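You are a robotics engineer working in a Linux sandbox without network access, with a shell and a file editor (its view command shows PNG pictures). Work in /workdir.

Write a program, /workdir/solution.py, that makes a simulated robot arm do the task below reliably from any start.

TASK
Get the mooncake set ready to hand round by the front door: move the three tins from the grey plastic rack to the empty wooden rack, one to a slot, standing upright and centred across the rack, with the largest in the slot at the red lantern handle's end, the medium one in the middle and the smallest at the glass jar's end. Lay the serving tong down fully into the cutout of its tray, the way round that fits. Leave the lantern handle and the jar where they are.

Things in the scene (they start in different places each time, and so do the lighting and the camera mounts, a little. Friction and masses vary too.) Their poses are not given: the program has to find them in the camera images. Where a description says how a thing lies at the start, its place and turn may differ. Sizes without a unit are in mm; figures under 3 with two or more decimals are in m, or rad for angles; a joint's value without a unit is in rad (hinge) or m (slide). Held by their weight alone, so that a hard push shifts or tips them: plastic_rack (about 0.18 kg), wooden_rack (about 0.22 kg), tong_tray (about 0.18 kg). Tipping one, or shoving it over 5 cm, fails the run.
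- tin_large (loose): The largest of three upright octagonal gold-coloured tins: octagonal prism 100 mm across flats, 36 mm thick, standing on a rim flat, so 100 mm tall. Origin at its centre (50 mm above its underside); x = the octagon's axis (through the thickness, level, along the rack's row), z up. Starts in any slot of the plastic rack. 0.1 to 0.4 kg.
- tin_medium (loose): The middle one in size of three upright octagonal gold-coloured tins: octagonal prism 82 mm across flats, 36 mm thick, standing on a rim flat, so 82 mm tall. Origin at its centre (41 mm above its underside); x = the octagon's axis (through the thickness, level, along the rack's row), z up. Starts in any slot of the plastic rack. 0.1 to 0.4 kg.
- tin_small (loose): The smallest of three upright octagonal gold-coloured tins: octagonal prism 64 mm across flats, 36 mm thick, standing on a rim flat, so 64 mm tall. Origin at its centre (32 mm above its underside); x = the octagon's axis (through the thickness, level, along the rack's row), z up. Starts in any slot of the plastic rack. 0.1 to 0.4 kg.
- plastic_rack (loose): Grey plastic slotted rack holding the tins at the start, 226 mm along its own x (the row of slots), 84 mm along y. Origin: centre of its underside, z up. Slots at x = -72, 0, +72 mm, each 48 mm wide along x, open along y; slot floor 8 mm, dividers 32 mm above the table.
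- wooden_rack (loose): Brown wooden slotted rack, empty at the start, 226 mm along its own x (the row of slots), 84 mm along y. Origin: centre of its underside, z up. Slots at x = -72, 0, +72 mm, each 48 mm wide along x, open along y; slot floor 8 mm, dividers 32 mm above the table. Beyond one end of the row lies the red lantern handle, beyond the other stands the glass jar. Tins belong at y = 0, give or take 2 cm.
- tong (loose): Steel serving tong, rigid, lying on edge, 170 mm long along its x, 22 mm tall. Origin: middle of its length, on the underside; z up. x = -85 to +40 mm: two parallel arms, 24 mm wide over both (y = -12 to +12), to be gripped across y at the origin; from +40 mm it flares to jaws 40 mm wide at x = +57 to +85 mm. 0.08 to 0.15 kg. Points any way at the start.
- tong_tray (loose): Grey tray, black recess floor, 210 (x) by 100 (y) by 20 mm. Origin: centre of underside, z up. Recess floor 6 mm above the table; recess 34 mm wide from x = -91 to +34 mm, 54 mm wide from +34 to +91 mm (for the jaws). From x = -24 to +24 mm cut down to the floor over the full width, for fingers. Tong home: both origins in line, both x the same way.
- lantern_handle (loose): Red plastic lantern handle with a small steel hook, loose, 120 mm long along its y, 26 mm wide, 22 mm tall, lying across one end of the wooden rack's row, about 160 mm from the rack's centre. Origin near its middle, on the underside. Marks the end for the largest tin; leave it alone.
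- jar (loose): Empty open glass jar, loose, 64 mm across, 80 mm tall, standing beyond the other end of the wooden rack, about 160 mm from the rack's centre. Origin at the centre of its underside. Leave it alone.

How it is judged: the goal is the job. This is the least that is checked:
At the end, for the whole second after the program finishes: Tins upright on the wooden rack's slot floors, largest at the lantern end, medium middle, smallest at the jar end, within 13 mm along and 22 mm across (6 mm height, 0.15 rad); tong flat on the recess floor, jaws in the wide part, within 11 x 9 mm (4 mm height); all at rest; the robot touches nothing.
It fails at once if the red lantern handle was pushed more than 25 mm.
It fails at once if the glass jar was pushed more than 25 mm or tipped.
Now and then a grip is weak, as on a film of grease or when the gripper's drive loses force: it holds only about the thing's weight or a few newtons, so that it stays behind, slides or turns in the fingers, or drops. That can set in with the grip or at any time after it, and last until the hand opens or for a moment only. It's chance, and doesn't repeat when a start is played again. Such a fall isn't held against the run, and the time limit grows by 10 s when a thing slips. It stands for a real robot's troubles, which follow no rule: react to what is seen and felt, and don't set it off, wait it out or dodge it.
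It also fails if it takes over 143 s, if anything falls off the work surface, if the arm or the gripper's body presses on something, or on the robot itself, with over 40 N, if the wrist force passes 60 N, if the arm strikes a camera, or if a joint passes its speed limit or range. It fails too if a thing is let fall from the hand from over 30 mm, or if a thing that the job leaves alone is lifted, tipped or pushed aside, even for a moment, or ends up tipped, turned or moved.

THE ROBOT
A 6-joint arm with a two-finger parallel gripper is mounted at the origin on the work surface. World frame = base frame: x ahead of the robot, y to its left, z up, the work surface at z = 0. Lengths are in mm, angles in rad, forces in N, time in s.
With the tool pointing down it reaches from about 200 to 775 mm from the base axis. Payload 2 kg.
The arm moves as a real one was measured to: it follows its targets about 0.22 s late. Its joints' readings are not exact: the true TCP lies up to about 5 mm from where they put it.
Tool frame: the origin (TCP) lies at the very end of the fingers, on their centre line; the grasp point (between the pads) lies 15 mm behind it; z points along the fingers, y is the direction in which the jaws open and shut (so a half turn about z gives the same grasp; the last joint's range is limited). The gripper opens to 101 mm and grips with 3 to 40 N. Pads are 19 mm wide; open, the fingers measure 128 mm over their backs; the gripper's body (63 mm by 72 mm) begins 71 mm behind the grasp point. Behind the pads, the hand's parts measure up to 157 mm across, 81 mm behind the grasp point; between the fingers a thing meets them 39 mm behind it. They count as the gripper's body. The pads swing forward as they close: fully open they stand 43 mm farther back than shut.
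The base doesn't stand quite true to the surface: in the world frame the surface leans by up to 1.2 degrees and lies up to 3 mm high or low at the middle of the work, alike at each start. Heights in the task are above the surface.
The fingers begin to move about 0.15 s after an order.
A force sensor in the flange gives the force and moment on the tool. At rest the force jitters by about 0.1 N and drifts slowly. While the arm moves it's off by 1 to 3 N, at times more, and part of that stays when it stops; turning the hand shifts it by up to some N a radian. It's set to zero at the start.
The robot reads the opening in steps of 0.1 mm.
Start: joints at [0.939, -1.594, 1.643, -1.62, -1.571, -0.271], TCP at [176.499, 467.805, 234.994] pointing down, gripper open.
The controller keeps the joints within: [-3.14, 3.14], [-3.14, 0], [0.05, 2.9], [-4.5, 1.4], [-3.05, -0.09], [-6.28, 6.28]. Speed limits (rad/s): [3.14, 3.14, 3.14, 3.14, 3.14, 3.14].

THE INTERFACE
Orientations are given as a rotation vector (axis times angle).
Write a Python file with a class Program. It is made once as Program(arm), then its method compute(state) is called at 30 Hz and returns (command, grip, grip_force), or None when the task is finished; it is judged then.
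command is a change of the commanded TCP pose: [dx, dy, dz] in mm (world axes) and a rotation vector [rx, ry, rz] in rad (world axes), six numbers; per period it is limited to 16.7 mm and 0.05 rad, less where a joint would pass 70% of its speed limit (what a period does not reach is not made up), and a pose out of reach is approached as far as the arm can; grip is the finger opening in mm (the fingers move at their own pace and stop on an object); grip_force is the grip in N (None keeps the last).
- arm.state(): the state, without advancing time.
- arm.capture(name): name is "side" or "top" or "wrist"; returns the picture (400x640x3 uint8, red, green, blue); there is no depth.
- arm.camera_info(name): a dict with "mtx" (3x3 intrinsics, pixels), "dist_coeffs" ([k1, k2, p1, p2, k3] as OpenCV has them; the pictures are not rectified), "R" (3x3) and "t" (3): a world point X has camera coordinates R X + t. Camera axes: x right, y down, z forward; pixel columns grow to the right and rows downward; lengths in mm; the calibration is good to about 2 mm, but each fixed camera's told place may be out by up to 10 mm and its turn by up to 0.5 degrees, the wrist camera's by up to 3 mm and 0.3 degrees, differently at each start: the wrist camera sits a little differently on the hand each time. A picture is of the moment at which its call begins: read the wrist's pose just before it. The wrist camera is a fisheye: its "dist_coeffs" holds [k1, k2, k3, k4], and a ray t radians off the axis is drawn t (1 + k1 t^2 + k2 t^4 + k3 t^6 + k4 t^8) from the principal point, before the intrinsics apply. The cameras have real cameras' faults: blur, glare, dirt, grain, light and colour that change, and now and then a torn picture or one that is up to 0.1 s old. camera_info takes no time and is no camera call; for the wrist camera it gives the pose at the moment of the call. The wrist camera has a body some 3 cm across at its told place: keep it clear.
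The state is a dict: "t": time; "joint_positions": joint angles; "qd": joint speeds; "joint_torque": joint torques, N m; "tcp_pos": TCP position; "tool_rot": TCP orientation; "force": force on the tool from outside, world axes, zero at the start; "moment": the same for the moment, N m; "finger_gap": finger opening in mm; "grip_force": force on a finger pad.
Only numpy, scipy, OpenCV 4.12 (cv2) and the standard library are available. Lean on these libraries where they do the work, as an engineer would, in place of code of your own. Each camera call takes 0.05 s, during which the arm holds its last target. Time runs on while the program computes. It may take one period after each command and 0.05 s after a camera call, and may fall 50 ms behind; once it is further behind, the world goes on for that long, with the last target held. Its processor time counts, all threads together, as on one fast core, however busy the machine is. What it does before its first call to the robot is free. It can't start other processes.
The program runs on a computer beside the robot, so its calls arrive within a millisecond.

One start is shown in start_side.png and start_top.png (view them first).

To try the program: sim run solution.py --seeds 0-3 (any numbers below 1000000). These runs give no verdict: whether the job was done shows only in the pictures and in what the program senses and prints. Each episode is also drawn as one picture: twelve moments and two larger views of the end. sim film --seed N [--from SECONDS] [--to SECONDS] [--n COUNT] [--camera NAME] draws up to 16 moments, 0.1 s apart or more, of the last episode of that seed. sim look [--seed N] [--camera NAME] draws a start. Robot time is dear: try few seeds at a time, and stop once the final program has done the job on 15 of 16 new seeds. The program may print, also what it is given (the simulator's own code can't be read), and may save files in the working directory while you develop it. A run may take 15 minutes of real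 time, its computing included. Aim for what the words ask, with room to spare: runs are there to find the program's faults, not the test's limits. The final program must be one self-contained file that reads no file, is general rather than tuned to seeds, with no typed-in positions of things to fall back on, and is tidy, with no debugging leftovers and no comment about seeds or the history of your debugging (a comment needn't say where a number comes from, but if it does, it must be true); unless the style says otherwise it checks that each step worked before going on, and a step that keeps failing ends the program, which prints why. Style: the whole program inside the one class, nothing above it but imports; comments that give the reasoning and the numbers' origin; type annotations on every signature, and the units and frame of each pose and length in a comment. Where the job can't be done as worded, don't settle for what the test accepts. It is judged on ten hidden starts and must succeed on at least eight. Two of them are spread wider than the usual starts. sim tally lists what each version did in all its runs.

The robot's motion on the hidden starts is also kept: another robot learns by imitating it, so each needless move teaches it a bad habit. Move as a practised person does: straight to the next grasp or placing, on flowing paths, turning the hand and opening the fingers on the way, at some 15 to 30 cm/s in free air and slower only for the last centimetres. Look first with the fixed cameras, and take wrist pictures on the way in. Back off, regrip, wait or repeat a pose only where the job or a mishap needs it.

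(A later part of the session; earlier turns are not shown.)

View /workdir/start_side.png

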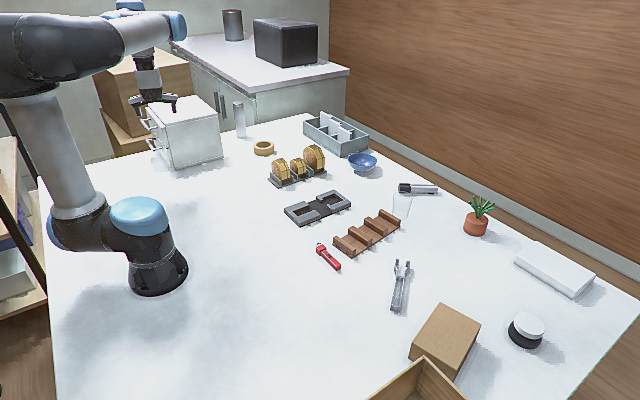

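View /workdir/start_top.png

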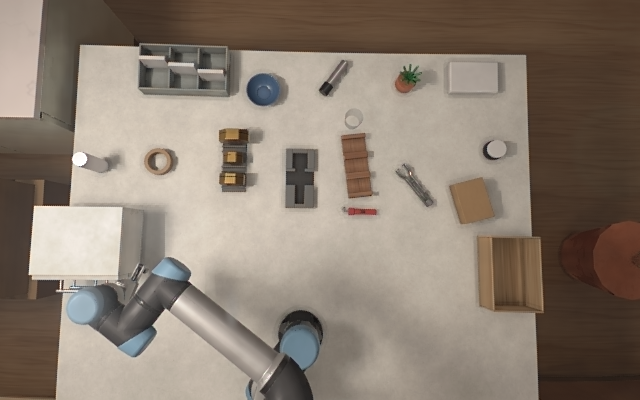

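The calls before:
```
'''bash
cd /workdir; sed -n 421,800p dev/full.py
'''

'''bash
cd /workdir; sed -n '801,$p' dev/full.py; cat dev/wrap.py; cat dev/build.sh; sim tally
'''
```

```text
        return sorted(found, key=lambda hit: -hit[0])

    def goldness(self, view: SimpleNamespace) -> np.ndarray:
        """High on the tins, about zero on the table, the grey things and the (redder) wood."""
        features = self.against_table(view.image, 121 if view.fisheye else 61)
        return np.maximum(features[..., 1] - 0.6 * features[..., 2], 0)

    def outlines(self, view: SimpleNamespace, things: dict, corner: Sequence[float], shape: Sequence[int]) -> np.ndarray:
        """A mask (0..1) of convex things, over the part of the picture that begins at `corner`."""
        mask = np.zeros(shape, np.uint8)
        for name, pose in things.items():
            pixels = self.project(view, self.apply(pose, self.models[name].corners))[0] - corner
            cv2.fillConvexPoly(mask, cv2.convexHull(np.rint(16 * pixels).astype(np.int32)), 255, cv2.LINE_AA, 4)
        return cv2.erode(mask, np.ones((2, 2), np.uint8)).astype(np.float32) / 255  # drawing adds a pixel

    def match_gold(self, view: SimpleNamespace, gold: np.ndarray, tins: dict, half: int, play: int) -> tuple:
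        """Correlation of the tins' outlines with the gold within `half` pixels of their middle,
        at the best shift of up to `play` pixels; and that shift as a level move, mm."""
        pixel, slopes = self.project(view, np.mean([pose[:3, 3] for pose in tins.values()], 0)[None])
        corner = np.rint(pixel[0]) - half
        window = cv2.getRectSubPix(gold, (2 * (half + play) + 1,) * 2, tuple(corner + half))
        scores = cv2.matchTemplate(window, self.outlines(view, tins, corner, (2 * half + 1,) * 2), cv2.TM_CCOEFF_NORMED)
        _, score, _, shift = cv2.minMaxLoc(scores)
        return score, np.r_[np.linalg.lstsq(slopes[0, :, :2], np.array(shift) - play)[0], 0]

    @staticmethod
    def band_pass(image: np.ndarray, fine: float, coarse: float) -> np.ndarray:
        return cv2.GaussianBlur(image, (0, 0), fine) - cv2.GaussianBlur(image, (0, 0), coarse)

    def draw_tong(self) -> np.ndarray:
        """The tong's top face at 1 mm a pixel, as brightness and blueness, band-passed. Its edges
        are no use, its shadow's being stronger; but rims, hinge and bridge are brighter and bluer
        than the gap between them. Their places were read off wrist pictures, and the weights
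        chosen on such pictures for the best lead over a false match."""

        def at(*points: Sequence[float]) -> np.ndarray:  # mm in the tong's frame -> quarter pixels
            return np.rint(4 * (np.array(points) + (100.5, 30.5)) - 0.5).astype(np.int32)

        layers = []
        for shade, gap, rim, hinge, bridge, band, weight in ((-0.25, -0.55, 0.15, 0.7, 0.5, (1.0, 3.0), 0.7),
                                                             (0, 0, 1, 1, 1, (1.5, 6.0), 0.3)):
            image = np.zeros((4 * 61, 4 * 201), np.float32)
            side = np.array([(-89, 14), (42, 14), (57, 21), (84, 21)])
            cv2.fillPoly(image, [at(*side, *side[::-1] * (1, -1))], shade)
            cv2.rectangle(image, *at((-87, -11), (28, 11)).tolist(), gap, -1)
            cv2.polylines(image, [at((-82, 11 * s), (39, 11 * s), (57, 19 * s), (82, 19 * s)) for s in (-1, 1)], False, rim, 10)
            cv2.circle(image, at((-74, 0))[0].tolist(), 42, hinge, -1)
            cv2.rectangle(image, *at((16, -10), (20, 10)).tolist(), bridge, -1)
            layer = self.band_pass(cv2.resize(image, (201, 61), interpolation=cv2.INTER_AREA), *band)
            layers.append(layer * weight / abs(layer).sum())
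        return cv2.merge(layers)

    def match_tong(self, view: SimpleNamespace, pose: np.ndarray, play: int, turns: np.ndarray) -> list:
        """Seeks the tong in the plane of its top face, within `play` mm of `pose` and turned by
        one of `turns`. Returns (score, pose) for it that way round and end for end."""
        half = np.array([100, 30 + 100 * abs(np.sin(turns)).max()]) + play
        half = 4 * np.ceil(half / 4).astype(int)
        x, y = np.meshgrid(*[np.arange(-h, h + 1, 4) for h in half])
        points = self.apply(pose, np.c_[x.ravel(), y.ravel(), np.full(x.size, 22.0)])
        coarse = np.c_[self.project(view, points)[0], self.visible(view, points, {})].astype(np.float32)
        fine = cv2.warpAffine(coarse.reshape(*x.shape, 3), 4.0 * np.eye(2, 3), tuple(map(int, 2 * half + 1)))
        red, green, blue = cv2.split(np.log(np.maximum(cv2.remap(view.image, fine[..., 0], fine[..., 1], cv2.INTER_CUBIC), 0) + 10))
        layers, shown = [], cv2.erode(fine[..., 2], np.ones((5, 5), np.uint8))
        for layer, span in ((self.band_pass((red + green + blue) / 3, 1.0, 3.0), 6), (self.band_pass(blue - green, 1.5, 6.0), 10)):
            # Divided by the local contrast, down to that of the grain, so faint lines count too.
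            layers.append(shown * layer / np.sqrt(cv2.blur(layer ** 2, (3 * span + 1,) * 2) + 0.007 ** 2))
        best = [(-1.0, pose), (-1.0, pose)]
        for turn in turns:
            level = cv2.getRotationMatrix2D(tuple(map(float, half)), np.degrees(turn), 1)
            level[:, 2] += np.array([100, 30]) + play - half
            turned = cv2.warpAffine(cv2.merge(layers), level, (201 + 2 * play, 61 + 2 * play))
            for flip, template in enumerate((self.tong_template, self.tong_template[:, ::-1])):
                _, score, _, (i, j) = cv2.minMaxLoc(cv2.matchTemplate(turned, template, cv2.TM_CCORR))
                if score > best[flip][0]:
                    best[flip] = score, pose @ self.frame((0, 0, 0), turn) @ self.frame((i - play, j - play, 0), np.pi * flip)
        return best

    def slot_pose(self, rack: np.ndarray, slot: float, tin: str) -> np.ndarray:
        return rack @ self.frame((slot, 0, self.SLOT_FLOOR + self.TINS[tin] / 2))

    def tins_in(self, rack: np.ndarray, order: Sequence[float]) -> dict:
        """Poses of the large, medium and small tin standing in the slots `order` (mm along x)."""
        return {tin: self.slot_pose(rack, slot, tin) for tin, slot in zip(self.TINS, order)}

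    def rate_orders(self, views: list, rack: np.ndarray) -> dict:
        """How well each of the six orders of the tins matches the gold in fixed-camera pictures."""
        golds = [self.goldness(view) for view in views]
        return {order: np.mean([self.match_gold(view, gold, self.tins_in(rack, order), 48, 16)[0]
                                for view, gold in zip(views, golds)])
                for order in itertools.permutations(self.SLOTS)}

    # ------------------------------------------------------------------ knowing where things are

    def survey(self) -> None:
        """Finds everything with the fixed cameras, to within their 25 mm or so."""
        for _ in range(3):
            top, side = self.look("top", 3), self.look("side")
            colours, lines = self.table_maps(top)
            self.scene = {}
            for name in ("wooden_rack", "tray", "plastic_rack", "tong"):
                hits = self.search_map(lines if name == "tong" else colours, name, list(self.scene.values()))
                if hits[0][0] < 0.35:
                    break
                if name == "tray":  # its edges tell the wide end better than its patches do
                    hits.sort(key=lambda hit: -self.fit(top, {name: hit[1]}, {}, (6, 6, 0, 0, 0, 0.04), self.LEVEL)[1])
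                self.scene[name] = hits[0][1]
            else:
                self.tong_vote = min(hits[0][0] - hits[1][0], 0.1)
                self.order_votes = self.rate_orders([top, side], self.scene["plastic_rack"])
                self.scene.update(self.tins_in(self.scene["plastic_rack"], max(self.order_votes, key=self.order_votes.get)))
                self.calibrate_mount(self.look("wrist"))
                return
        raise RuntimeError(f"the {name} can't be found in the top picture")

    def calibrate_mount(self, view: SimpleNamespace) -> None:
        """Measures the wrist camera's error along the jaws from where it sees the fingertips.
        Its other errors are the same at picking and placing and cancel; this one doesn't,
        because the jaws centre what they grip."""
        tip, y = -self.setback(view.gap), view.gap / 2
        self.models["fingers"] = self.solid([self.box(-8, 8, s * y, s * (y + 12.5), tip - 28, tip) for s in (-1, 1)], 2.5)
        motion, score = self.fit(view, {"fingers": view.tool}, {}, (4, 5, 0, 0, 0, 0), (3, 5, 2, 0, 0, 0), hand=False)
        if score > 0.1:
            self.mount_errors.append(self.mount_error + (np.linalg.inv(view.tool) @ motion @ view.tool)[1, 3])
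            self.mount_error = float(np.median(self.mount_errors))

    def everything(self, view: SimpleNamespace) -> dict:
        return {**self.scene, self.held: view.tool @ self.grasp} if self.held else self.scene

    def record(self, name: str, pose: np.ndarray, view: SimpleNamespace) -> None:
        """Adds a wrist measurement and takes the consensus of the recent ones as the pose."""
        # A picture's age is uncertain, and the arm's own error differs from place to place.
        doubt = (1.0 + 0.03 * np.hypot(*self.velocity[:2]) + 0.01 * abs(self.velocity[2]) + 3 * abs(self.velocity[3])
                 + 0.015 * np.hypot(*(pose - view.tool)[:2, 3]))
        seen = self.sightings[name] = self.sightings.get(name, [])[-7:]
        seen.append(SimpleNamespace(pose=pose, doubt=doubt, fresh=True, agrees=True))
        places = np.array([s.pose[:3, 3] for s in seen])
        doubts = np.array([s.doubt for s in seen])
        support = (np.linalg.norm(places[:, None] - places, axis=2) < 1.5 * np.hypot(doubts[:, None], doubts)) / doubts ** 2
        weights = support[(support.sum(1) - 1e-3 * doubts).argmax()]
        for s, weight in zip(seen, weights):
            s.agrees = weight > 0
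        pose = self.frame(np.average(places, 0, weights))
        pose[:3, :3] = Rotation.from_matrix([s.pose[:3, :3] for s in seen]).mean(weights).as_matrix()
        # The top camera misplaces everything alike, so the first thing seen corrects the rest.
        if name == next(iter(self.sightings)):
            for other in set(self.scene) - set(self.sightings):
                self.scene[other] = self.frame((pose - self.scene[name])[:3, 3]) @ self.scene[other]
        self.scene[name] = pose

    def certain(self, name: str) -> bool:
        """Whether two measurements, one from this approach, agree and give the pose well enough:
        to 2 mm for the tong's 5 mm of play in its recess, to 2.5 mm for a tin's 6 mm in a slot."""
        seen = [s for s in self.sightings.get(name, []) if s.agrees]
        enough = 2.0 if name in ("tong", "tray") else 2.5
        return len(seen) >= 2 and any(s.fresh for s in seen) and sum(s.doubt ** -2 for s in seen) > enough ** -2

    def search_width(self, name: str) -> tuple:
        """Search half-widths for a thing on the level: wide until the wrist camera has it."""
        width = 9.0 + 0.05 * np.hypot(*self.velocity[:2])
        if sum(s.agrees for s in self.sightings.get(name, [])) < 2:
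            return 30.0, 30.0, 0, 0, 0, 0.08
        return width, width, 0, 0, 0, 0.03

    def observe(self, name: str, view: SimpleNamespace) -> None:
        """Refines one thing's pose from a wrist picture."""
        others, pose = self.everything(view), self.scene[name]
        if name == "tong":
            if np.hypot(*(pose - view.tool)[:2, 3]) > 110:  # the hand hides it, or its lines blur
                return
            play = int(self.search_width(name)[0]) + 4
            (score, pose), (other_score, other) = self.match_tong(view, pose, play, np.linspace(-0.12, 0.12, 9))
            if max(score, other_score) < 0.17:
                return
            self.tong_vote += score - other_score  # on which end has the jaws
            self.note("tong", round(score, 2), round(other_score, 2))
            if self.tong_vote < 0:
                self.tong_vote, self.sightings[name], pose = -self.tong_vote, [], other
            self.record(name, pose, view)
            return
        if name not in self.TINS:
            motion, score = self.fit(view, {name: pose}, others, self.search_width(name), self.LEVEL)
            pose = motion @ pose
        elif self.in_rack(name, "plastic_rack"):
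            # Rack and tins together can't be mistaken for anything; then the tin by itself.
            group = {n: self.scene[n] for n in ("plastic_rack", *self.TINS)
                     if n == "plastic_rack" or self.in_rack(n, "plastic_rack")}
            motion, score = self.fit(view, group, others, self.search_width("plastic_rack"), self.LEVEL)
            if score < 0.04 or self.order_votes and not self.confirm_order(view, motion @ group["plastic_rack"]):
                return
            self.record("plastic_rack", motion @ group["plastic_rack"], view)
            for tin in list(group)[1:]:
                self.scene[tin] = self.scene["plastic_rack"] @ np.linalg.inv(group["plastic_rack"]) @ group[tin]
            pose, score, _ = self.fit_tin(name, view, {**others, **{n: motion @ p for n, p in group.items()}}, 0.0)
        else:
            pose, score, _ = self.fit_tin(name, view, others, 0.08)
        if score > 0.06:
            self.record(name, pose, view)

    def fit_tin(self, name: str, view: SimpleNamespace, scene: dict, turn: float) -> tuple:
        """(pose, edge score, likeness in colour) of a tin near its pose in `scene`, turned by up
        to `turn`. Its facets' edges repeat about 9 mm apart, so its colour places it first."""
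        likeness, shift = self.match_gold(view, self.gold_of(name, view, scene), {name: scene[name]}, 45, 11)
        plain = likeness > 0.65  # glare or a smear on the lens can wash the colour out
        pose = self.frame(shift * plain) @ scene[name]
        motion, score = self.fit(view, {name: pose}, scene, (4, 5 if plain else 14, 0, 0, 0, turn), (10, 5, 0, 0, 0, turn))
        return motion @ pose, score, likeness

    def confirm_order(self, view: SimpleNamespace, rack: np.ndarray) -> bool:
        """Adds a close picture's vote on which tin stands where; True if the order stands."""
        before = max(self.order_votes, key=self.order_votes.get)
        for order in self.order_votes:
            group = {"plastic_rack": rack, **self.tins_in(rack, order)}
            self.order_votes[order] += self.fit(view, group, {}, (4, 6, 0, 0, 0, 0), self.LEVEL)[1]
        best, second = sorted(self.order_votes, key=self.order_votes.get, reverse=True)[:2]
        self.note("order", best, round(self.order_votes[best] - self.order_votes[second], 3), best == before)
        if self.order_votes[best] - self.order_votes[second] > 0.1:
            self.order_votes = {}
        if best != before:
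            self.scene.update(self.tins_in(self.scene["plastic_rack"], best))
            self.sightings.update({tin: [] for tin in self.TINS})
        return best == before

    def in_rack(self, tin: str, rack: str) -> bool:
        if tin not in self.scene:
            return False
        local = np.linalg.inv(self.scene[rack]) @ self.scene[tin]
        return (min(abs(local[0, 3] - slot) for slot in self.SLOTS) < 14 and abs(local[1, 3]) < 35
                and abs(local[0, 0]) > 0.985)

    def home(self, name: str) -> np.ndarray:
        """The pose a thing must end in."""
        if name == "tong":
            return self.scene["tray"] @ self.frame((0, 0, self.RECESS_FLOOR))
        return self.slot_pose(self.scene["wooden_rack"], self.SLOTS[list(self.TINS).index(name)], name)

    def seen_home(self, name: str, view: SimpleNamespace) -> bool:
        """Whether the picture shows a thing where it belongs, measured against its holder."""
        holder = self.HOLDER[name]
        scene = {**self.scene, name: self.home(name)}
        group = {holder: scene[holder]} if name == "tong" else {holder: scene[holder], name: scene[name]}
        motion = self.fit(view, group, scene, (10, 10, 8, 0, 0, 0), (20, 20, 10, 0, 0, 0.1))[0]
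        scene = {n: motion @ pose for n, pose in scene.items()}
        if name == "tong":
            score, pose = self.match_tong(view, scene[name], 14, np.linspace(-0.06, 0.06, 5))[0]
            enough, limit = 0.15, (8, 7)
        else:
            pose, score, _ = self.fit_tin(name, view, scene, 0.03)
            enough, limit = 0.1, (9, 13)
        offset = (np.linalg.inv(scene[name]) @ pose)[:2, 3]
        self.note("placed", name, offset.round(1), round(score, 3))
        return score > enough and (abs(offset) < limit).all()

    def load_slid(self, view: SimpleNamespace) -> bool:
        """After a slip, measures how far a tin has slid down the pads; True if that matters."""
        if not self.wary or self.held not in self.TINS or abs(self.stance[4]) > 0.1:
            return False
        pose = view.tool @ self.grasp
        motion, score = self.fit(view, {self.held: pose}, {}, (0, 0, 24, 0, 0, 0), (2, 1, 10, 0.02, 0, 0))
        slide = (pose - motion @ pose)[2, 3]
        self.note("load", self.held, round(slide, 1), round(score, 3))
        if score < 0.15 or slide < 6.0:  # less is within this measurement's error
            return False
        self.grasp, self.wary = self.frame((0, 0, slide)) @ self.grasp, True
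        return True

    def ground(self, points: np.ndarray) -> np.ndarray:
        """Height (mm) of the table, rack or tray under each point."""
        planes = np.concatenate([self.models[name].planes @ np.linalg.inv(self.scene[name])
                                 for name in ("wooden_rack", "plastic_rack", "tray")])
        height = np.zeros(len(points))
        for level in sorted((self.RECESS_FLOOR, self.SLOT_FLOOR, self.TRAY_TOP, self.DIVIDER)):
            probes = np.c_[points[:, :2], np.full(len(points), level - 1), np.ones(len(points))]
            height[(planes @ probes.T < 0).all(1).any(0)] = level
        return height

    def find_tong(self, view: SimpleNamespace, near: np.ndarray) -> Optional[np.ndarray]:
        """The fallen tong's pose, sought within 150 mm of `near`, lying any way."""
        score, pose = max((hit for height in (0.0, 18.0) for hit in self.match_tong(
            view, self.frame((*near, height)), 150, np.arange(0, np.pi, 0.04))), key=lambda hit: hit[0])
        x = np.linspace(-80, 80, 17)
        for _ in range(2):
            # It rests on the line between two supports that is highest under its middle.
            under = np.max([self.ground(self.apply(pose, np.c_[x, np.full(17, y), 0 * x])) for y in (-9, 9)], 0)
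            slopes = (under[9:, None] - under[:8]) / (x[9:, None] - x[:8])
            heights = under[:8] - slopes * x[:8]
            rest = self.frame((*pose[:2, 3], heights.max()), self.heading(pose), -np.arctan(slopes.flat[heights.argmax()]))
            score, pose = max(self.match_tong(view, rest, 20, np.linspace(-0.08, 0.08, 7)), key=lambda hit: hit[0])
        self.note("find tong", round(score, 2), pose[:3, 3].round(1), round(pose[2, 0], 2))
        self.tong_vote = 0.05
        return pose if score > 0.22 else None

    def gold_of(self, name: str, view: SimpleNamespace, scene: dict) -> np.ndarray:
        """The gold in a picture that the other tins don't account for."""
        others = {n: pose for n, pose in scene.items() if n in self.TINS and n != name}
        hidden = cv2.dilate(self.outlines(view, others, (0, 0), view.image.shape[:2]), np.ones((3, 3), np.uint8))
        return self.goldness(view) * (1 - hidden)

    def find_tin(self, name: str, view: SimpleNamespace, near: np.ndarray) -> Optional[np.ndarray]:
        """The fallen tin's pose, sought within 300 mm of `near`: standing, leaning or flat."""
        for rack, slot in itertools.product(("plastic_rack", "wooden_rack"), self.SLOTS):
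            pose = self.slot_pose(self.scene[rack], slot, name)
            if np.hypot(*(pose[:2, 3] - near)) < 70:  # most often it has simply stayed in its slot
                pose, score, likeness = self.fit_tin(name, view, {**self.scene, name: pose}, 0.05)
                self.note("slot", round(score, 2), round(likeness, 2))
                if score > 0.14 and likeness > 0.72:
                    return pose
        gold = self.gold_of(name, view, self.scene)
        grid = np.stack(np.meshgrid(*[c + np.arange(-300, 301, 10.0) for c in near], 35.0), -1).reshape(-1, 3)
        pixels = self.project(view, grid)[0].astype(np.float32)
        amount = cv2.remap(cv2.GaussianBlur(gold, (0, 0), 7), pixels[None], None, cv2.INTER_LINEAR)[0]
        amount *= (np.hypot(*grid[:, :2].T) < self.REACH[1]) / (1 + np.hypot(*(grid[:, :2] - near).T) / 400)
        # (heading, lean); on its face it repeats every eighth of a turn.
        ways = list(itertools.product(np.arange(12) * np.pi / 12, (0, -0.45, 0.45, -1.05, 1.05)))
        ways += [(yaw, np.pi / 2) for yaw in np.arange(4) * np.pi / 16]
        found = []
        for _ in range(2):  # the two largest patches of gold
            patch, guesses = grid[amount.argmax()], []
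            amount[np.hypot(*(grid - patch)[:, :2].T) < 90] = 0
            half = int(75 * np.linalg.norm(self.project(view, patch[None])[1], 2, (1, 2))[0])
            levels = np.unique(self.ground(grid[np.hypot(*(grid - patch)[:, :2].T) < 35]))
            for (yaw, lean), level in itertools.product(ways, levels):
                steady = lean in (0, np.pi / 2)
                if not steady and level > levels[0]:
                    continue
                pose = self.frame(patch * (1, 1, 0), yaw, lean)
                pose[2, 3] = level - self.apply(pose, self.models[name].corners)[:, 2].min()
                for play in (half // 2, 3):
                    likeness, shift = self.match_gold(view, gold, {name: pose}, half, play)
                    pose[:3, 3] += shift
                # It can lean only on something.
                guesses.append((likeness + (0.04 if levels[-1] else 0.15) * steady, steady, pose))
            for likeness, steady, pose in sorted(guesses, key=lambda guess: -guess[0])[:20]:
                free = 0.0 if steady else 0.2
                for search in ((8, 8, 0, 0, free, 0.15), (3, 3, 40 * free, 0, 0, 0.05)):
                    motion, score = self.fit(view, {name: pose}, self.scene, search, (10, 10, 25 * free, free, free, 0.2))
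                    pose = motion @ pose
                found.append((score + 0.4 * likeness - np.hypot(*(pose[:2, 3] - near)) / 4000, score, pose))
        total, score, pose = max(found, key=lambda hit: hit[0])
        self.note("find tin", round(total, 2), round(score, 2), pose[:3, 3].round(1), pose[:3, 0].round(2))
        return pose if score > 0.11 and total > 0.35 else None

    def note(self, *words: Any) -> None:
        pass

    # ------------------------------------------------------------------ moving

    def obstacles(self) -> np.ndarray:
        """Points (mm) on the upper edges of all that the hand must pass over."""
        clouds = [self.apply(pose, self.models[name].points[::2]) for name, pose in self.scene.items()]
        across = np.stack(np.meshgrid(np.linspace(-1, 1, 5), np.linspace(-1, 1, 9), 1), -1).reshape(-1, 3)
        # Jar and lantern handle stand "about 160 mm" out, so their boxes are drawn large.
        clouds.append(self.apply(self.scene["wooden_rack"], across * (38, 42, 80) - (160, 0, 0)))
        clouds.append(self.apply(self.scene["wooden_rack"], across * (25, 75, 22) + (160, 0, 0)))
        clouds += [np.array([(x, side * self.CLUTTER_Y, 100.0) for x in range(280, 800, 20)]) for side in (-1, 1)]
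        points = np.concatenate(clouds)
        return points[points[:, 2] > 12]

    def clear_heights(self, stances: np.ndarray) -> np.ndarray:
        """For each stance, the lowest TCP height (mm) at which hand and load clear everything."""
        gap = self.state["finger_gap"] if self.held else self.opening
        y, tip = gap / 2, self.setback(min(gap, 60))
        # Boxes in the tool frame: half-width along x and y, and from and to along z. They are the
        # fingers, their links, the body and the wrist; the load is one more.
        boxes = [(10, y + 14, -tip - 38, -tip), (16, y + 29, -100, -tip - 38), (36, 40, -160, -80), (45, 45, -240, -160),
                 (60, 60, -380, -240)]
        if self.held:
            corners = self.apply(self.grasp, self.models[self.held].corners)
            boxes.append((*abs(corners[:, :2]).max(0), corners[:, 2].min(), corners[:, 2].max()))
        points = self.obstacles()
        offset = points[:, :2] - stances[:, None, :2]
        cos, sin = np.cos(stances[:, 3:4]), np.sin(stances[:, 3:4])
        along, across = offset[..., 0] * cos + offset[..., 1] * sin, abs(offset[..., 1] * cos - offset[..., 0] * sin)
        cos, sin, need = np.cos(stances[:, 4]), np.sin(stances[:, 4]), []
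        for half_x, half_y, back, front in boxes:
            middle, reach = -sin * (back + front) / 2, half_x * cos + abs(sin) * (front - back) / 2
            below = (abs(along - middle[:, None]) < reach[:, None] + self.CLEARANCE) & (across < half_y + self.CLEARANCE)
            need.append((below * points[:, 2]).max(1) + self.CLEARANCE + front * cos + half_x * abs(sin))
        # A tong that has slipped may hang with one end down.
        return np.max(need, 0) + (0 if not (self.wary and self.held) else 35 if self.held == "tong" else 8)
```

```text
    def plan(self, goal: np.ndarray, run_in: float) -> SimpleNamespace:
        """A path of stances: straight up until clear, an arc over what lies between, straight
        down. `run_in` (mm) lengthens the way down, to leave time for a last look."""
        start, span = self.stance.copy(), max(np.hypot(*(goal - self.stance)[:2]), 1e-3)
        share = (1 - np.cos(np.linspace(0, np.pi, 61))) / 2  # of the way across; dense at the ends
        arc = start + np.outer(share, goal - start)
        turned = np.clip(share / 0.9, 0, 1)  # the hand has its heading before it arrives
        arc[:, 3:] = start[3:] + np.outer(turned + np.sin(np.pi * turned) * (turned - 0.5) * 0.5, (goal - start)[3:])
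        need = self.clear_heights(arc)
        gate_height = max(need[-1], goal[2] + 10)
        need[-1] = gate_height + run_in
        # The arc is a sloping line whose ends are rounded off (parabolas) into the verticals.
        leg = min(span / 2, 110.0)
        rounding = min(30.0, 0.5 * leg) * np.clip(1 - np.sqrt(np.c_[share, 1 - share] * span / leg), 0, 1) ** 2
        sag = rounding[:, 1] + rounding[:, 0] * (start[2] < need.max() + 30)
        firsts = max(start[2], need[0]) + sag[0] + np.arange(0, 150, 3.0)
        lasts = (((need + sag)[1:] - np.outer(firsts, 1 - share[1:])) / share[1:]).max(1)
        best = (firsts + lasts).argmin()
        arc[:, 2] = firsts[best] + share * (lasts[best] - firsts[best]) - sag
        up, down = np.linspace(start, arc[0], 12)[:-1], np.linspace(arc[-1], goal, 40)[1:]
        stances, share = np.r_[up, arc, down], np.r_[np.zeros(len(up)), share, np.ones(len(down))]
        # Turning counts as distance, so that a turn on the spot also takes its time.
        steps = np.linalg.norm(np.diff(stances, axis=0) * (1, 1, 1, 40, 40), axis=1)
        stances, share, steps = stances[np.r_[True, steps > 1e-3]], share[np.r_[True, steps > 1e-3]], steps[steps > 1e-3]
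        way = np.r_[0, np.cumsum(steps)]
        tangent = np.gradient(stances, way, axis=0)
        bend = np.linalg.norm(np.gradient(tangent[:, :3], way, axis=0), axis=1)
        swing = np.gradient(np.arctan2(stances[:, 1], stances[:, 0]), way)  # of the base joint
        speed = np.min([np.where((share > 0) & (share < 1), self.CRUISE, self.PLUNGE),
                        np.sqrt(self.ACCELERATION / (bend + 1e-6)).clip(60),
                        self.TURN_RATE / (np.hypot(tangent[:, 3], 2 * tangent[:, 4]) + 1e-6),
                        1.9 / (abs(tangent[:, 3] - swing) + 1e-6),  # last joint: under 70 % of its limit
                        self.CREEP + 5.0 * (way[-1] - way)], 0)
        gate = way[-1] - (gate_height - goal[2])
        if self.wary:  # slow enough to stop on a touch with some 25 N
            speed[way > gate] = np.minimum(speed[way > gate], 22.0)
        for i in range(len(speed) - 2, -1, -1):  # brake in time for each slow stretch
            speed[i] = min(speed[i], np.sqrt(speed[i + 1] ** 2 + 2 * self.ACCELERATION * steps[i]))
        return SimpleNamespace(table=np.c_[stances, share, speed], way=way, gate=gate)

    def feel_load(self) -> Optional[str]:
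        """Gives "lost" once the fingers have shut past the load; "changed" when it first slips, which
        shows as the pads' force dipping to under half for a moment. That is met by gripping harder."""
        if self.held and self.state["finger_gap"] < self.held_width - 7:
            return "lost"
        if self.held and self.grip == self.GRIP and self.state["grip_force"] < 0.65 * self.GRIP:
            self.grip, self.wary = 2 * self.GRIP, True
            self.note("slip felt")
            return "changed"
        return None

    def travel(self, goal: Callable[[], np.ndarray], target: Optional[str] = None) -> Generator[None, None, str]:
        """Goes to the stance `goal()`, which shifts as pictures on the way in refine `target`.
        The hand goes down among things only once that is certain. Returns "arrived", "touched"
        (felt something on the way down), "lost" (the load), "unseen" (the target) or "changed"
        (the plan no longer holds)."""
        known = target is None or len(self.sightings.get(target, [])) >= 2
        for seen in self.sightings.get(target, []) + self.sightings.get("plastic_rack", []):
            seen.fresh, seen.doubt = False, np.hypot(seen.doubt, 2.0)
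        planned, origin = goal(), self.tool[:3, 3].copy()
        path = self.plan(planned, 10.0 if known else 45.0)
        gone, speed, correction = 0.0, 0.0, np.zeros(5)
        since_look, looks, waited, forces, risen = 12, 0, 0.0, [], False
        while gone < path.way[-1]:
            mishap = self.feel_load()
            if mishap:
                return mishap
            # A picture holds the arm for 0.05 s and says little at speed, so few are taken then.
            since_look += 1
            due = since_look > (11 if np.hypot(*self.velocity[:2]) + 150 * abs(self.velocity[3]) > 170 else 4)
            near = np.hypot(*(planned[:2] - self.tool[:2, 3])) < (60 if known else 170)
            if not risen and np.linalg.norm(self.tool[:3, 3] - origin) > 35:
                risen = True
                if self.unchecked:
                    self.check_released()
                    since_look = 0
                elif self.held in self.TINS and self.wary and self.load_slid(self.look("wrist")):
                    return "changed"
            elif (target and due and near and (risen or gone > path.gate - 5)
                  and (gone <= path.gate or looks < 5) and path.way[-1] - gone > 9):
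                view, since_look, looks = self.look("wrist"), 0, looks + 1
                if self.load_slid(view):
                    return "changed"
                self.observe(target, view)
                if not self.held and len(self.mount_errors) < 5 and abs(view.gap - self.opening) < 1:
                    self.calibrate_mount(view)
            error = goal() - planned
            if np.linalg.norm(error[:3]) > 45 or abs(error[3]) > 0.5:
                return "changed"
            error -= correction
            correction += error * min(0.3, 3.0 / (np.linalg.norm(error * (1, 1, 1, 100, 100)) + 1e-9))
            limit = np.interp(gone, path.way, path.table[:, -1])
            if target and gone <= path.gate and not (self.certain(target) and np.linalg.norm(error[:2]) < 2.0):
                limit = min(limit, np.sqrt(self.ACCELERATION * (path.gate - gone)), (path.gate - gone) / self.PERIOD / 2)
                waited += self.PERIOD * (limit < 20)
                if waited > 1.5:
                    return "unseen"
            speed = min(speed + self.ACCELERATION * self.PERIOD, limit)
            gone += speed * self.PERIOD
            *stance, share, _ = [np.interp(gone, path.way, column) for column in path.table.T]
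            self.stance = stance + share * correction
            forces.append(self.state["force"][2])
            if gone > path.gate and forces[-1] - np.median(forces[-12:]) > max(6.0, self.touch_force()):
                self.halt()
                return "touched"
            yield
        self.note("arrived", target, looks, round(waited, 2), correction.round(2))
        return "arrived"

    def reach(self, goal: Callable[[], np.ndarray], target: Optional[str] = None) -> Generator[None, None, str]:
        """`travel`, planned afresh whenever the plan no longer holds."""
        for _ in range(6):
            outcome = yield from self.travel(goal, target)
            if outcome != "changed":
                return outcome
            self.note("replan")
        return "unseen"

    def touch_force(self) -> float:
        """The rise in upward force (N) that means the load stands; the sensor wanders by 1 N at a
        creep. Pressing level a tong that hangs askew takes a sixth of the grip, so it gets more."""
        return 0.28 * self.grip if self.held == "tong" else 3.0

    def halt(self) -> None:
        """Takes back the part of a descent that the lagging arm has yet to make."""
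        self.stance[2] = self.tool[2, 3] + 0.02 * abs(self.velocity[2])

    def pause(self, duration: float, until: Callable[[], bool] = lambda: False) -> Generator[None, None, bool]:
        end = self.state["t"] + duration
        while self.state["t"] < end:
            if until():
                return True
            yield
        return False

    def rise(self, height: float) -> Generator[None, None, None]:
        """Goes straight up to a TCP height (mm), if below it, and lets the arm catch up."""
        start, lift = self.stance[2], max(height - self.stance[2], 0.0)
        for phase in np.linspace(0, np.pi, int((0.3 + lift / self.PLUNGE) / self.PERIOD)):
            self.stance[2] = start + lift * (1 - np.cos(phase)) / 2
            yield
        yield from self.pause(0.5, lambda: abs(self.tool[2, 3] - self.stance[2]) < 2)

    # ------------------------------------------------------------------ the job

    def turn_cost(self, stances: Sequence[np.ndarray]) -> float:
        """The turning (rad) needed to visit the stances, with penalties for winding the last joint
        to its end and for swinging the wrist camera (96 mm out along x) over the clutter."""
        route = np.array([self.stance, *stances])
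        bearing = np.arctan2(route[:, 1], route[:, 0])
        joint = self.state["joint_positions"][5] + (bearing - bearing[0]) - (route[:, 3] - route[0, 3])
        camera_y = abs(route[1:, 1] + 96 * np.sin(route[1:, 3]))
        return abs(np.diff(route[:, 3])).sum() + 20 * (abs(joint) > 5.7).sum() + 7 * (camera_y > self.CLUTTER_Y + 35).sum()

    def grasp_stance(self, name: str, yaw: float) -> np.ndarray:
        """Stance for gripping a thing across its thickness, with the heading nearest `yaw`."""
        pose = self.scene[name]
        if name == "tong":
            heading, top, width = self.heading(pose), self.apply(pose, (0, 0, 22)), self.TONG_WIDTH
        else:
            up = np.array([0, 0, 1]) - pose[2, 0] * pose[:3, 0]  # in the tin's plane, should it lean
            top = pose[:3, 3] + up / np.linalg.norm(up) * self.TINS[name] / 2
            heading, width = self.heading(pose) + np.pi / 2, self.TIN_THICKNESS
        return np.r_[top[:2], top[2] - self.DEPTH[name] - self.setback(width), yaw + self.wrap(heading - yaw, np.pi), 0.0]

    def place_stance(self, name: str, grasp: np.ndarray, yaw: float) -> np.ndarray:
        """Stance that holds a thing 3 mm over its home, with the heading nearest `yaw`.
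        `grasp` is its pose in the tool frame. A tin may go in either way round."""
        tool = self.home(name) @ np.linalg.inv(grasp)
        if name != "tong" and abs(self.wrap(self.heading(tool) - yaw)) > np.pi / 2:
            tool = self.home(name) @ self.frame((0, 0, 0), np.pi) @ np.linalg.inv(grasp)
        return np.r_[tool[:3, 3] + (0, 0, 3), yaw + self.wrap(self.heading(tool) - yaw), 0.0]

    def best_placing(self, name: str, grasp: np.ndarray, before: Sequence[np.ndarray] = ()) -> tuple:
        """(turn cost, heading) of the handiest placing, after the stances `before`."""
        options = [self.place_stance(name, grasp, self.stance[3] + k * np.pi) for k in range(-3, 4)]
        return min((self.turn_cost([*before, stance]), stance[3]) for stance in options)

    def squared(self, name: str, tool: np.ndarray) -> np.ndarray:
        """A thing's pose in the tool frame once gripped there: the jaws centre and square it,
        and along the pads it sits as it was seen."""
        seen = np.linalg.inv(tool) @ self.scene[name]
        return self.frame((seen[0, 3], 0, seen[2, 3]), np.pi / 2 * round(self.heading(seen) / (np.pi / 2)), 0, np.pi)

    def close_on(self, name: str, width: float) -> Generator[None, None, bool]:
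        """Grips, and takes the thing as held if the fingers stop at its width (mm)."""
        # The fingers start 0.15 s after the order, by when the arm has all but arrived.
        self.opening, self.grip = 0.0, self.GRIP
        yield from self.pause(1.2, lambda: self.state["finger_gap"] < width - 7 or (
            self.state["grip_force"] > 0.85 * self.GRIP and self.state["finger_gap"] < width + 5))
        self.note("gripped", name, self.state["finger_gap"], self.state["grip_force"])
        if abs(self.state["finger_gap"] - width) > 5:
            yield from self.let_go()
            return False
        self.held, self.held_width, self.grasp = name, self.state["finger_gap"], self.squared(name, self.tool)
        self.sightings[name], self.order_votes = [], self.order_votes if name == "tong" else {}
        del self.scene[name]
        return True

    def let_go(self) -> Generator[None, None, None]:
        """Opens 7 mm a side, which keeps the fingers off the neighbours, until the pads are free."""
        if self.held:
            self.scene[self.held], self.held = self.tool @ self.grasp, None
        gap = self.state["finger_gap"]
        self.opening = min(gap + 14, 101.0)
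        yield from self.pause(1.0, lambda: self.state["finger_gap"] > gap + 1.5)

    def pick(self, name: str) -> Generator[None, None, bool]:
        options = [self.grasp_stance(name, self.stance[3] + k * np.pi) for k in (-1, 0, 1)]
        yaw = min(options, key=lambda stance: self.best_placing(
            name, self.squared(name, self.frame(stance[:3], stance[3], 0, np.pi)), [stance])[0])[3]
        width = self.TONG_WIDTH if name == "tong" else self.TIN_THICKNESS
        # 9 mm a side for a tin (more if it leans), of the 36 mm between two; 12 mm for the tong.
        self.opening = width + (24.0 if name == "tong" else 18.0 + 50 * abs(self.scene[name][2, 0]))
        outcome = yield from self.reach(lambda: self.grasp_stance(name, yaw), name)
        if outcome == "touched":  # deep enough all the same, if the pads have 10 mm of it
            self.stance[2] += self.setback(self.opening) - self.setback(width)
            if self.stance[2] - self.grasp_stance(name, yaw)[2] < self.DEPTH[name] - 10:
                outcome = "arrived"
        if outcome != "arrived":
            self.note("pick failed", name, outcome)
            return False
        return (yield from self.close_on(name, width))

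    def set_down(self, height: float) -> Generator[None, None, str]:
        """Creeps down until the load is felt to stand; it should at a TCP height (mm) of `height`."""
        forces = [self.state["force"][2]]
        while self.stance[2] > height - 25:
            mishap = self.feel_load()
            if mishap == "lost":
                return "lost"
            # Fingers that slip just as the load lands pass on no force.
            if self.state["force"][2] - np.median(forces) > self.touch_force() or mishap and self.tool[2, 3] < height + 1:
                self.halt()
                break
            forces.append(self.state["force"][2])
            self.stance[2] -= self.CREEP * self.PERIOD
            yield
        return "touched"

    def place(self) -> Generator[None, None, bool]:
        """Takes the load home. If it won't go in, it is put on the table to be gripped afresh."""
        name = self.held
        for _ in range(2):
            yaw = self.best_placing(name, self.grasp)[1]
            outcome = yield from self.reach(lambda: self.place_stance(name, self.grasp, yaw), self.HOLDER[name])
            floor = self.place_stance(name, self.grasp, yaw)[2] - 3
            if outcome == "arrived":
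                outcome = yield from self.set_down(floor)
            self.note("set down", name, outcome, round(self.tool[2, 3] - floor, 1))
            if outcome == "lost":
                return False
            # On the tray's rim the tong would stand 14 mm high, on a divider a tin 24 mm.
            if outcome == "touched" and self.tool[2, 3] - floor < (11 if name == "tong" else 17):
                yield from self.let_go()
                return True
            self.sightings[self.HOLDER[name]], self.wary = [], True
        yield from self.put_on_table(0.0)
        return False

    def put_on_table(self, pitch: float) -> Generator[None, None, None]:
        """Stands the load on the nearest free part of the table, with the hand at `pitch`. A
        leaning hand points at the base, which keeps the arm's wrist high and within reach."""
        bearing, radius = [a.ravel() for a in np.meshgrid(np.linspace(-0.8, 0.8, 17), np.arange(290.0, 381 if pitch else 680, 30))]
        lowest = self.apply(self.frame((0, 0, 0), 0, pitch, np.pi) @ self.grasp, self.models[self.held].corners)[:, 2].min()
        yaw = self.stance[3] + (self.wrap(bearing + np.pi - self.stance[3]) if pitch else 0 * bearing)
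        spots = np.c_[radius * np.cos(bearing), radius * np.sin(bearing), np.full(len(yaw), 3 - lowest), yaw, np.full(len(yaw), pitch)]
        room = np.linalg.norm(self.obstacles()[:, :2] - spots[:, None, :2], axis=2).min(1)
        cost = (np.hypot(*(spots - self.stance)[:, :2].T) + 20 * np.maximum(110 - room, 0)
                + 30 * np.maximum(self.clear_heights(spots) - spots[:, 2], 0))
        spot = spots[cost.argmin()]
        if self.turn_cost([spot]) > 20:
            spot[3] -= 2 * np.pi * np.sign(spot[3] - self.stance[3])
        outcome = yield from self.reach(lambda: spot)
        if outcome == "arrived":
            outcome = yield from self.set_down(spot[2] - 3)
        self.note("on table", outcome, spot.round(1), round(self.tool[2, 3] - spot[2] + 3, 1))
        if outcome == "touched":
            yield from self.let_go()

    def stand_up(self, name: str) -> Generator[None, None, None]:
        """Grips a tin that lies on its face across two flats, the hand leaning one way, and
        stands it on the table with the hand swung a quarter turn the other way."""
        # The hand's lean, its turn from a flat, the pads' distance (mm) from the tin's centre, and
        # the width there. The large tin's flats are as far apart as the fingers open, so it is
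        # pinched off centre on two faces that slant by 22.5 degrees, which the pads' friction holds.
        lean, twist, aside, width = (0.25, np.pi / 8, 31.0, 93.0) if name == "tin_large" else (0.44, 0.0, 0.0, self.TINS[name])
        self.opening = min(width + 22, 101.0)

        def stance(yaw: float) -> np.ndarray:
            pose = self.scene[name]
            yaw += self.wrap(np.arctan2(pose[1, 1], pose[0, 1]) + twist - yaw, np.pi / 4)
            axis = pose[:3, 0] * np.sign(pose[2, 0])
            slope = np.arctan2(axis[:2] @ (np.cos(yaw), np.sin(yaw)), axis[2])
            # The fingertips go 12 mm past a point 8 mm over its middle plane, and so stay off the table.
            point = pose[:3, 3] + self.frame((0, 0, 0), yaw, slope)[:3, :3] @ (aside, 0, 8)
            return np.r_[point + self.frame((0, 0, 0), yaw, slope + lean)[:3, 2] * -(12 + self.setback(width)), yaw, slope + lean]

        # Of the eight ways round: the one with room for the hand, level flats and little turning.
        options = np.array([stance(self.stance[3] + k * np.pi / 4) for k in range(-4, 5)])
        pose = self.scene.pop(name)
        askew = abs(pose[1, 0] * np.cos(options[:, 3]) - pose[0, 0] * np.sin(options[:, 3]))
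        cost = (np.maximum(self.clear_heights(options) - options[:, 2], 0) + 200 * askew + 40 * abs(options[:, 4])
                + [5 * self.turn_cost([option]) for option in options])
        self.scene[name], yaw = pose, options[cost.argmin(), 3]
        outcome = yield from self.reach(lambda: stance(yaw), name)
        self.note("stand", outcome, self.stance.round(2), stance(yaw).round(2), cost.round())
        if outcome != "arrived":
            return
        grasp = np.linalg.inv(self.frame(self.stance[:3], *self.stance[3:], np.pi)) @ self.scene[name]
        if (yield from self.close_on(name, width)):
            self.grasp = grasp
            yield from self.put_on_table(lean - np.pi / 2)

    def check_released(self) -> None:
        """Looks at the thing last let go. A second picture guards against a torn or old one."""
        name, self.unchecked = self.unchecked, None
        if any(self.seen_home(name, self.look("wrist")) for _ in range(2)):
            self.todo.remove(name)

    def relocate(self, name: str) -> Generator[None, None, None]:
        """Finds a thing that has fallen or isn't where it was thought, from ever wider views."""
        if self.held:  # it carries on a little way with the hand's speed
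            near = self.tool[:2, 3] + 0.1 * self.velocity[:2]
            self.stance[:2], self.held = self.tool[:2, 3] + 0.15 * self.velocity[:2], None
        else:
            near = self.scene[name][:2, 3]
        self.wary, self.sightings = False, {thing: [] for thing in (*self.scene, name)}
        for back, height, turn in ((20.0, 130.0, 0.0), (130.0, 230.0, 0.0), (60.0, 200.0, np.pi)):
            yaw = self.stance[3] - turn * np.sign(self.stance[3])
            place = near - back * np.array([np.cos(yaw), np.sin(yaw)])  # the camera looks ahead of the fingers
            place *= np.clip(np.hypot(*place), 300, 700) / np.hypot(*place)
            yield from self.rise(max(height, 130.0))
            self.opening = 54.0
            yield from self.reach(lambda: np.r_[place, height, yaw, 0.0])
            yield from self.pause(0.4)
            view = self.look("wrist", 3)
            self.scene.pop(name, None)
            pose = self.find_tong(view, near) if name == "tong" else self.find_tin(name, view, near)
            if pose is not None:
                self.scene[name] = pose
                # Still in its slot it is as easy to take as at the start.
                self.wary = not (name in self.TINS and self.in_rack(name, "plastic_rack"))
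                offset = np.linalg.inv(self.home(name)) @ pose
                if np.linalg.norm(offset[:3, 3]) < 18 and abs(offset[0, 0]) > 0.99 and self.seen_home(name, view):
                    self.todo.remove(name)
                # It may have knocked something that was already in place.
                self.todo += [thing for thing in self.HOLDER if thing not in (*self.todo, name)
                              and np.hypot(*(self.home(thing)[:2, 3] - near)) < 120 and not self.seen_home(thing, view)]
                return
        raise RuntimeError(f"{name} can't be found again")

    def job_order(self) -> list:
        """Largest tin first, so that no taller neighbour is in the fingers' way. The tong goes
        first or last: while the tins stand away from it and its tray, else for the shorter path."""
        place = {name: pose[:2, 3] for name, pose in self.scene.items()}

        def cost(stops: Sequence[str], tins_in: str) -> float:
            route = np.array([self.tool[:2, 3]] + [place[stop] for stop in stops])
            local = self.apply(np.linalg.inv(self.scene[tins_in]), [(*place[name], 0) for name in ("tong", "tray")])
            room = np.linalg.norm(np.maximum(abs(local[:, :2]) - (90, 50), 0), axis=1).min()
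            return np.linalg.norm(np.diff(route, axis=0), axis=1).sum() + 50 * max(85 - room, 0)

        first = cost(("tong", "tray", "plastic_rack", "wooden_rack"), "plastic_rack")
        last = cost(("plastic_rack", "wooden_rack", "tong", "tray"), "wooden_rack")
        return ["tong", *self.TINS] if first < last else [*self.TINS, "tong"]

    def run(self) -> Generator[None, None, None]:
        self.survey()
        self.todo = self.job_order()
        attempts = dict.fromkeys(self.todo, 0)
        while self.todo:
            # The thing just let go is checked on the way to the next, or from above if it is the last.
            name = next((thing for thing in self.todo if thing != self.unchecked), None)
            if name is None:
                yield from self.rise(self.stance[2] + 65)
                self.check_released()
                continue
            self.wary = False
            if attempts[name]:
                yield from self.relocate(name)
                if name not in self.todo:
                    continue
            attempts[name] += 1
            if attempts[name] > self.ATTEMPTS:
                raise RuntimeError(f"{name} isn't in its place after {self.ATTEMPTS} tries")
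            if name in self.TINS and abs(self.scene[name][2, 0]) > 0.75:
                yield from self.stand_up(name)
            elif (yield from self.pick(name)) and (yield from self.place()):
                self.unchecked = name
            # Whatever went wrong is put right before anything else.
            self.todo.sort(key=lambda thing: thing != name)

import pickle as _pk, time as _tm, traceback as _tb
_Base=Program
INJECT={}
class _Arm:
    def __init__(s,a,o): s.a=a; s.o=o
    def state(s): return s.a.state()
    def camera_info(s,n): return s.a.camera_info(n)
    def capture(s,n): return s.a.capture(n)
class Program(_Base):
    def __init__(s,arm):
        s.inj={};s.L=[];s.V=[];s.N=[]; super().__init__(arm)
    def note(s,*w):
        s.N.append((s.state['t'],w))
        if w[0] not in ('rec','load','tong','order','arrived','gripped'): print(f"{s.state['t']:.1f}",*w)
    def make_view(s,c,im,info,st):
        v=super().make_view(c,im,info,st)
        s.V.append(dict(cam=c,im=cv2.imencode('.jpg',im,[cv2.IMWRITE_JPEG_QUALITY,96,cv2.IMWRITE_JPEG_SAMPLING_FACTOR,cv2.IMWRITE_JPEG_SAMPLING_FACTOR_444])[1],info=info,st=st,vel=s.velocity.copy(),me=s.mount_error,scene=dict(s.scene),held=s.held,grasp=s.grasp)); return v
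    def record(s,name,pose,view):
        super().record(name,pose,view); s.note('rec',name,pose[:3,3].round(1),round(np.degrees(s.heading(pose)),1),round(s.sightings[name][-1].doubt,1),s.sightings[name][-1].agrees)
    def compute(s,st):
        try: r=super().compute(st)
        except Exception: _tb.print_exc(); print(_tb.format_exc()); r=None
        if r is not None and INJECT:
            if s.held in INJECT and s.held not in s.inj: s.inj[s.held]=st['t']+INJECT[s.held]
            for n,t in s.inj.items():
                if t<st['t']<t+.2:
                    r=(r[0],st['finger_gap']+4,r[2])
                    if st['t']<t+.04: print('INJECT',n,s.tool[:3,3].round(),s.velocity.round())
        s.L.append((st,s.stance.copy(),s.opening,s.held))
        if r is None:
            s.look('top'); s.look('side')
            k=f'{_tm.time():.2f}'[4:]; print('log',k,'mount',np.round(s.mount_errors,1),'todo',s.todo)
            _pk.dump(dict(L=s.L,V=s.V,N=s.N),open(f'/workdir/data/r_{k}.pkl','wb'))
        return r
cd /workdir; python3 - <<'P'
s=open('dev/p1.py').read().replace('#CONST\n',open('dev/const.py').read())+open('dev/p2.py').read()
open('dev/full.py','w').write(s); open('dev/run.py','w').write(s+open('dev/wrap.py').read())
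P
version 1, dev/grab.py: 2 runs, on seeds 0-1; peak wrist force 0 N, highest fall 0 mm, largest shift of a thing to be left alone 0 mm
version 2, dev/survey_run.py: 1 runs, on seeds 0; peak wrist force 40 N, highest fall 0 mm, largest shift of a thing to be left alone 0 mm
version 3, dev/run.py: 1 runs, on seeds 0; peak wrist force 9 N, highest fall 0 mm, largest shift of a thing to be left alone 0 mm
version 4, dev/run.py: 8 runs, on seeds 1-8; peak wrist force 18 N, highest fall 0 mm, largest shift of a thing to be left alone 0 mm
version 5, dev/run.py: 4 runs, on seeds 1,4-5,7; peak wrist force 43 N, highest fall 0 mm, largest shift of a thing to be left alone 0 mm
version 6, dev/run.py: 1 runs, on seeds 5; peak wrist force 18 N, highest fall 0 mm, largest shift of a thing to be left alone 0 mm
version 7, dev/inj.py: 1 runs, on seeds 2; peak wrist force 30 N, highest fall 94 mm, largest shift of a thing to be left alone 2 mm
version 8, dev/inj.py: 1 runs, on seeds 2; peak wrist force 16 N, highest fall 76 mm, largest shift of a thing to be left alone 0 mm
version 9, dev/run.py: 8 runs, on seeds 100-107; peak wrist force 22 N, highest fall 1 mm, largest shift of a thing to be left alone 0 mm
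version 10, dev/inj.py: 4 runs, on seeds 3,103-104,106; peak wrist force 34 N, highest fall 89 mm, largest shift of a thing to be left alone 90 mm
The program as it stands hasn't run.
```

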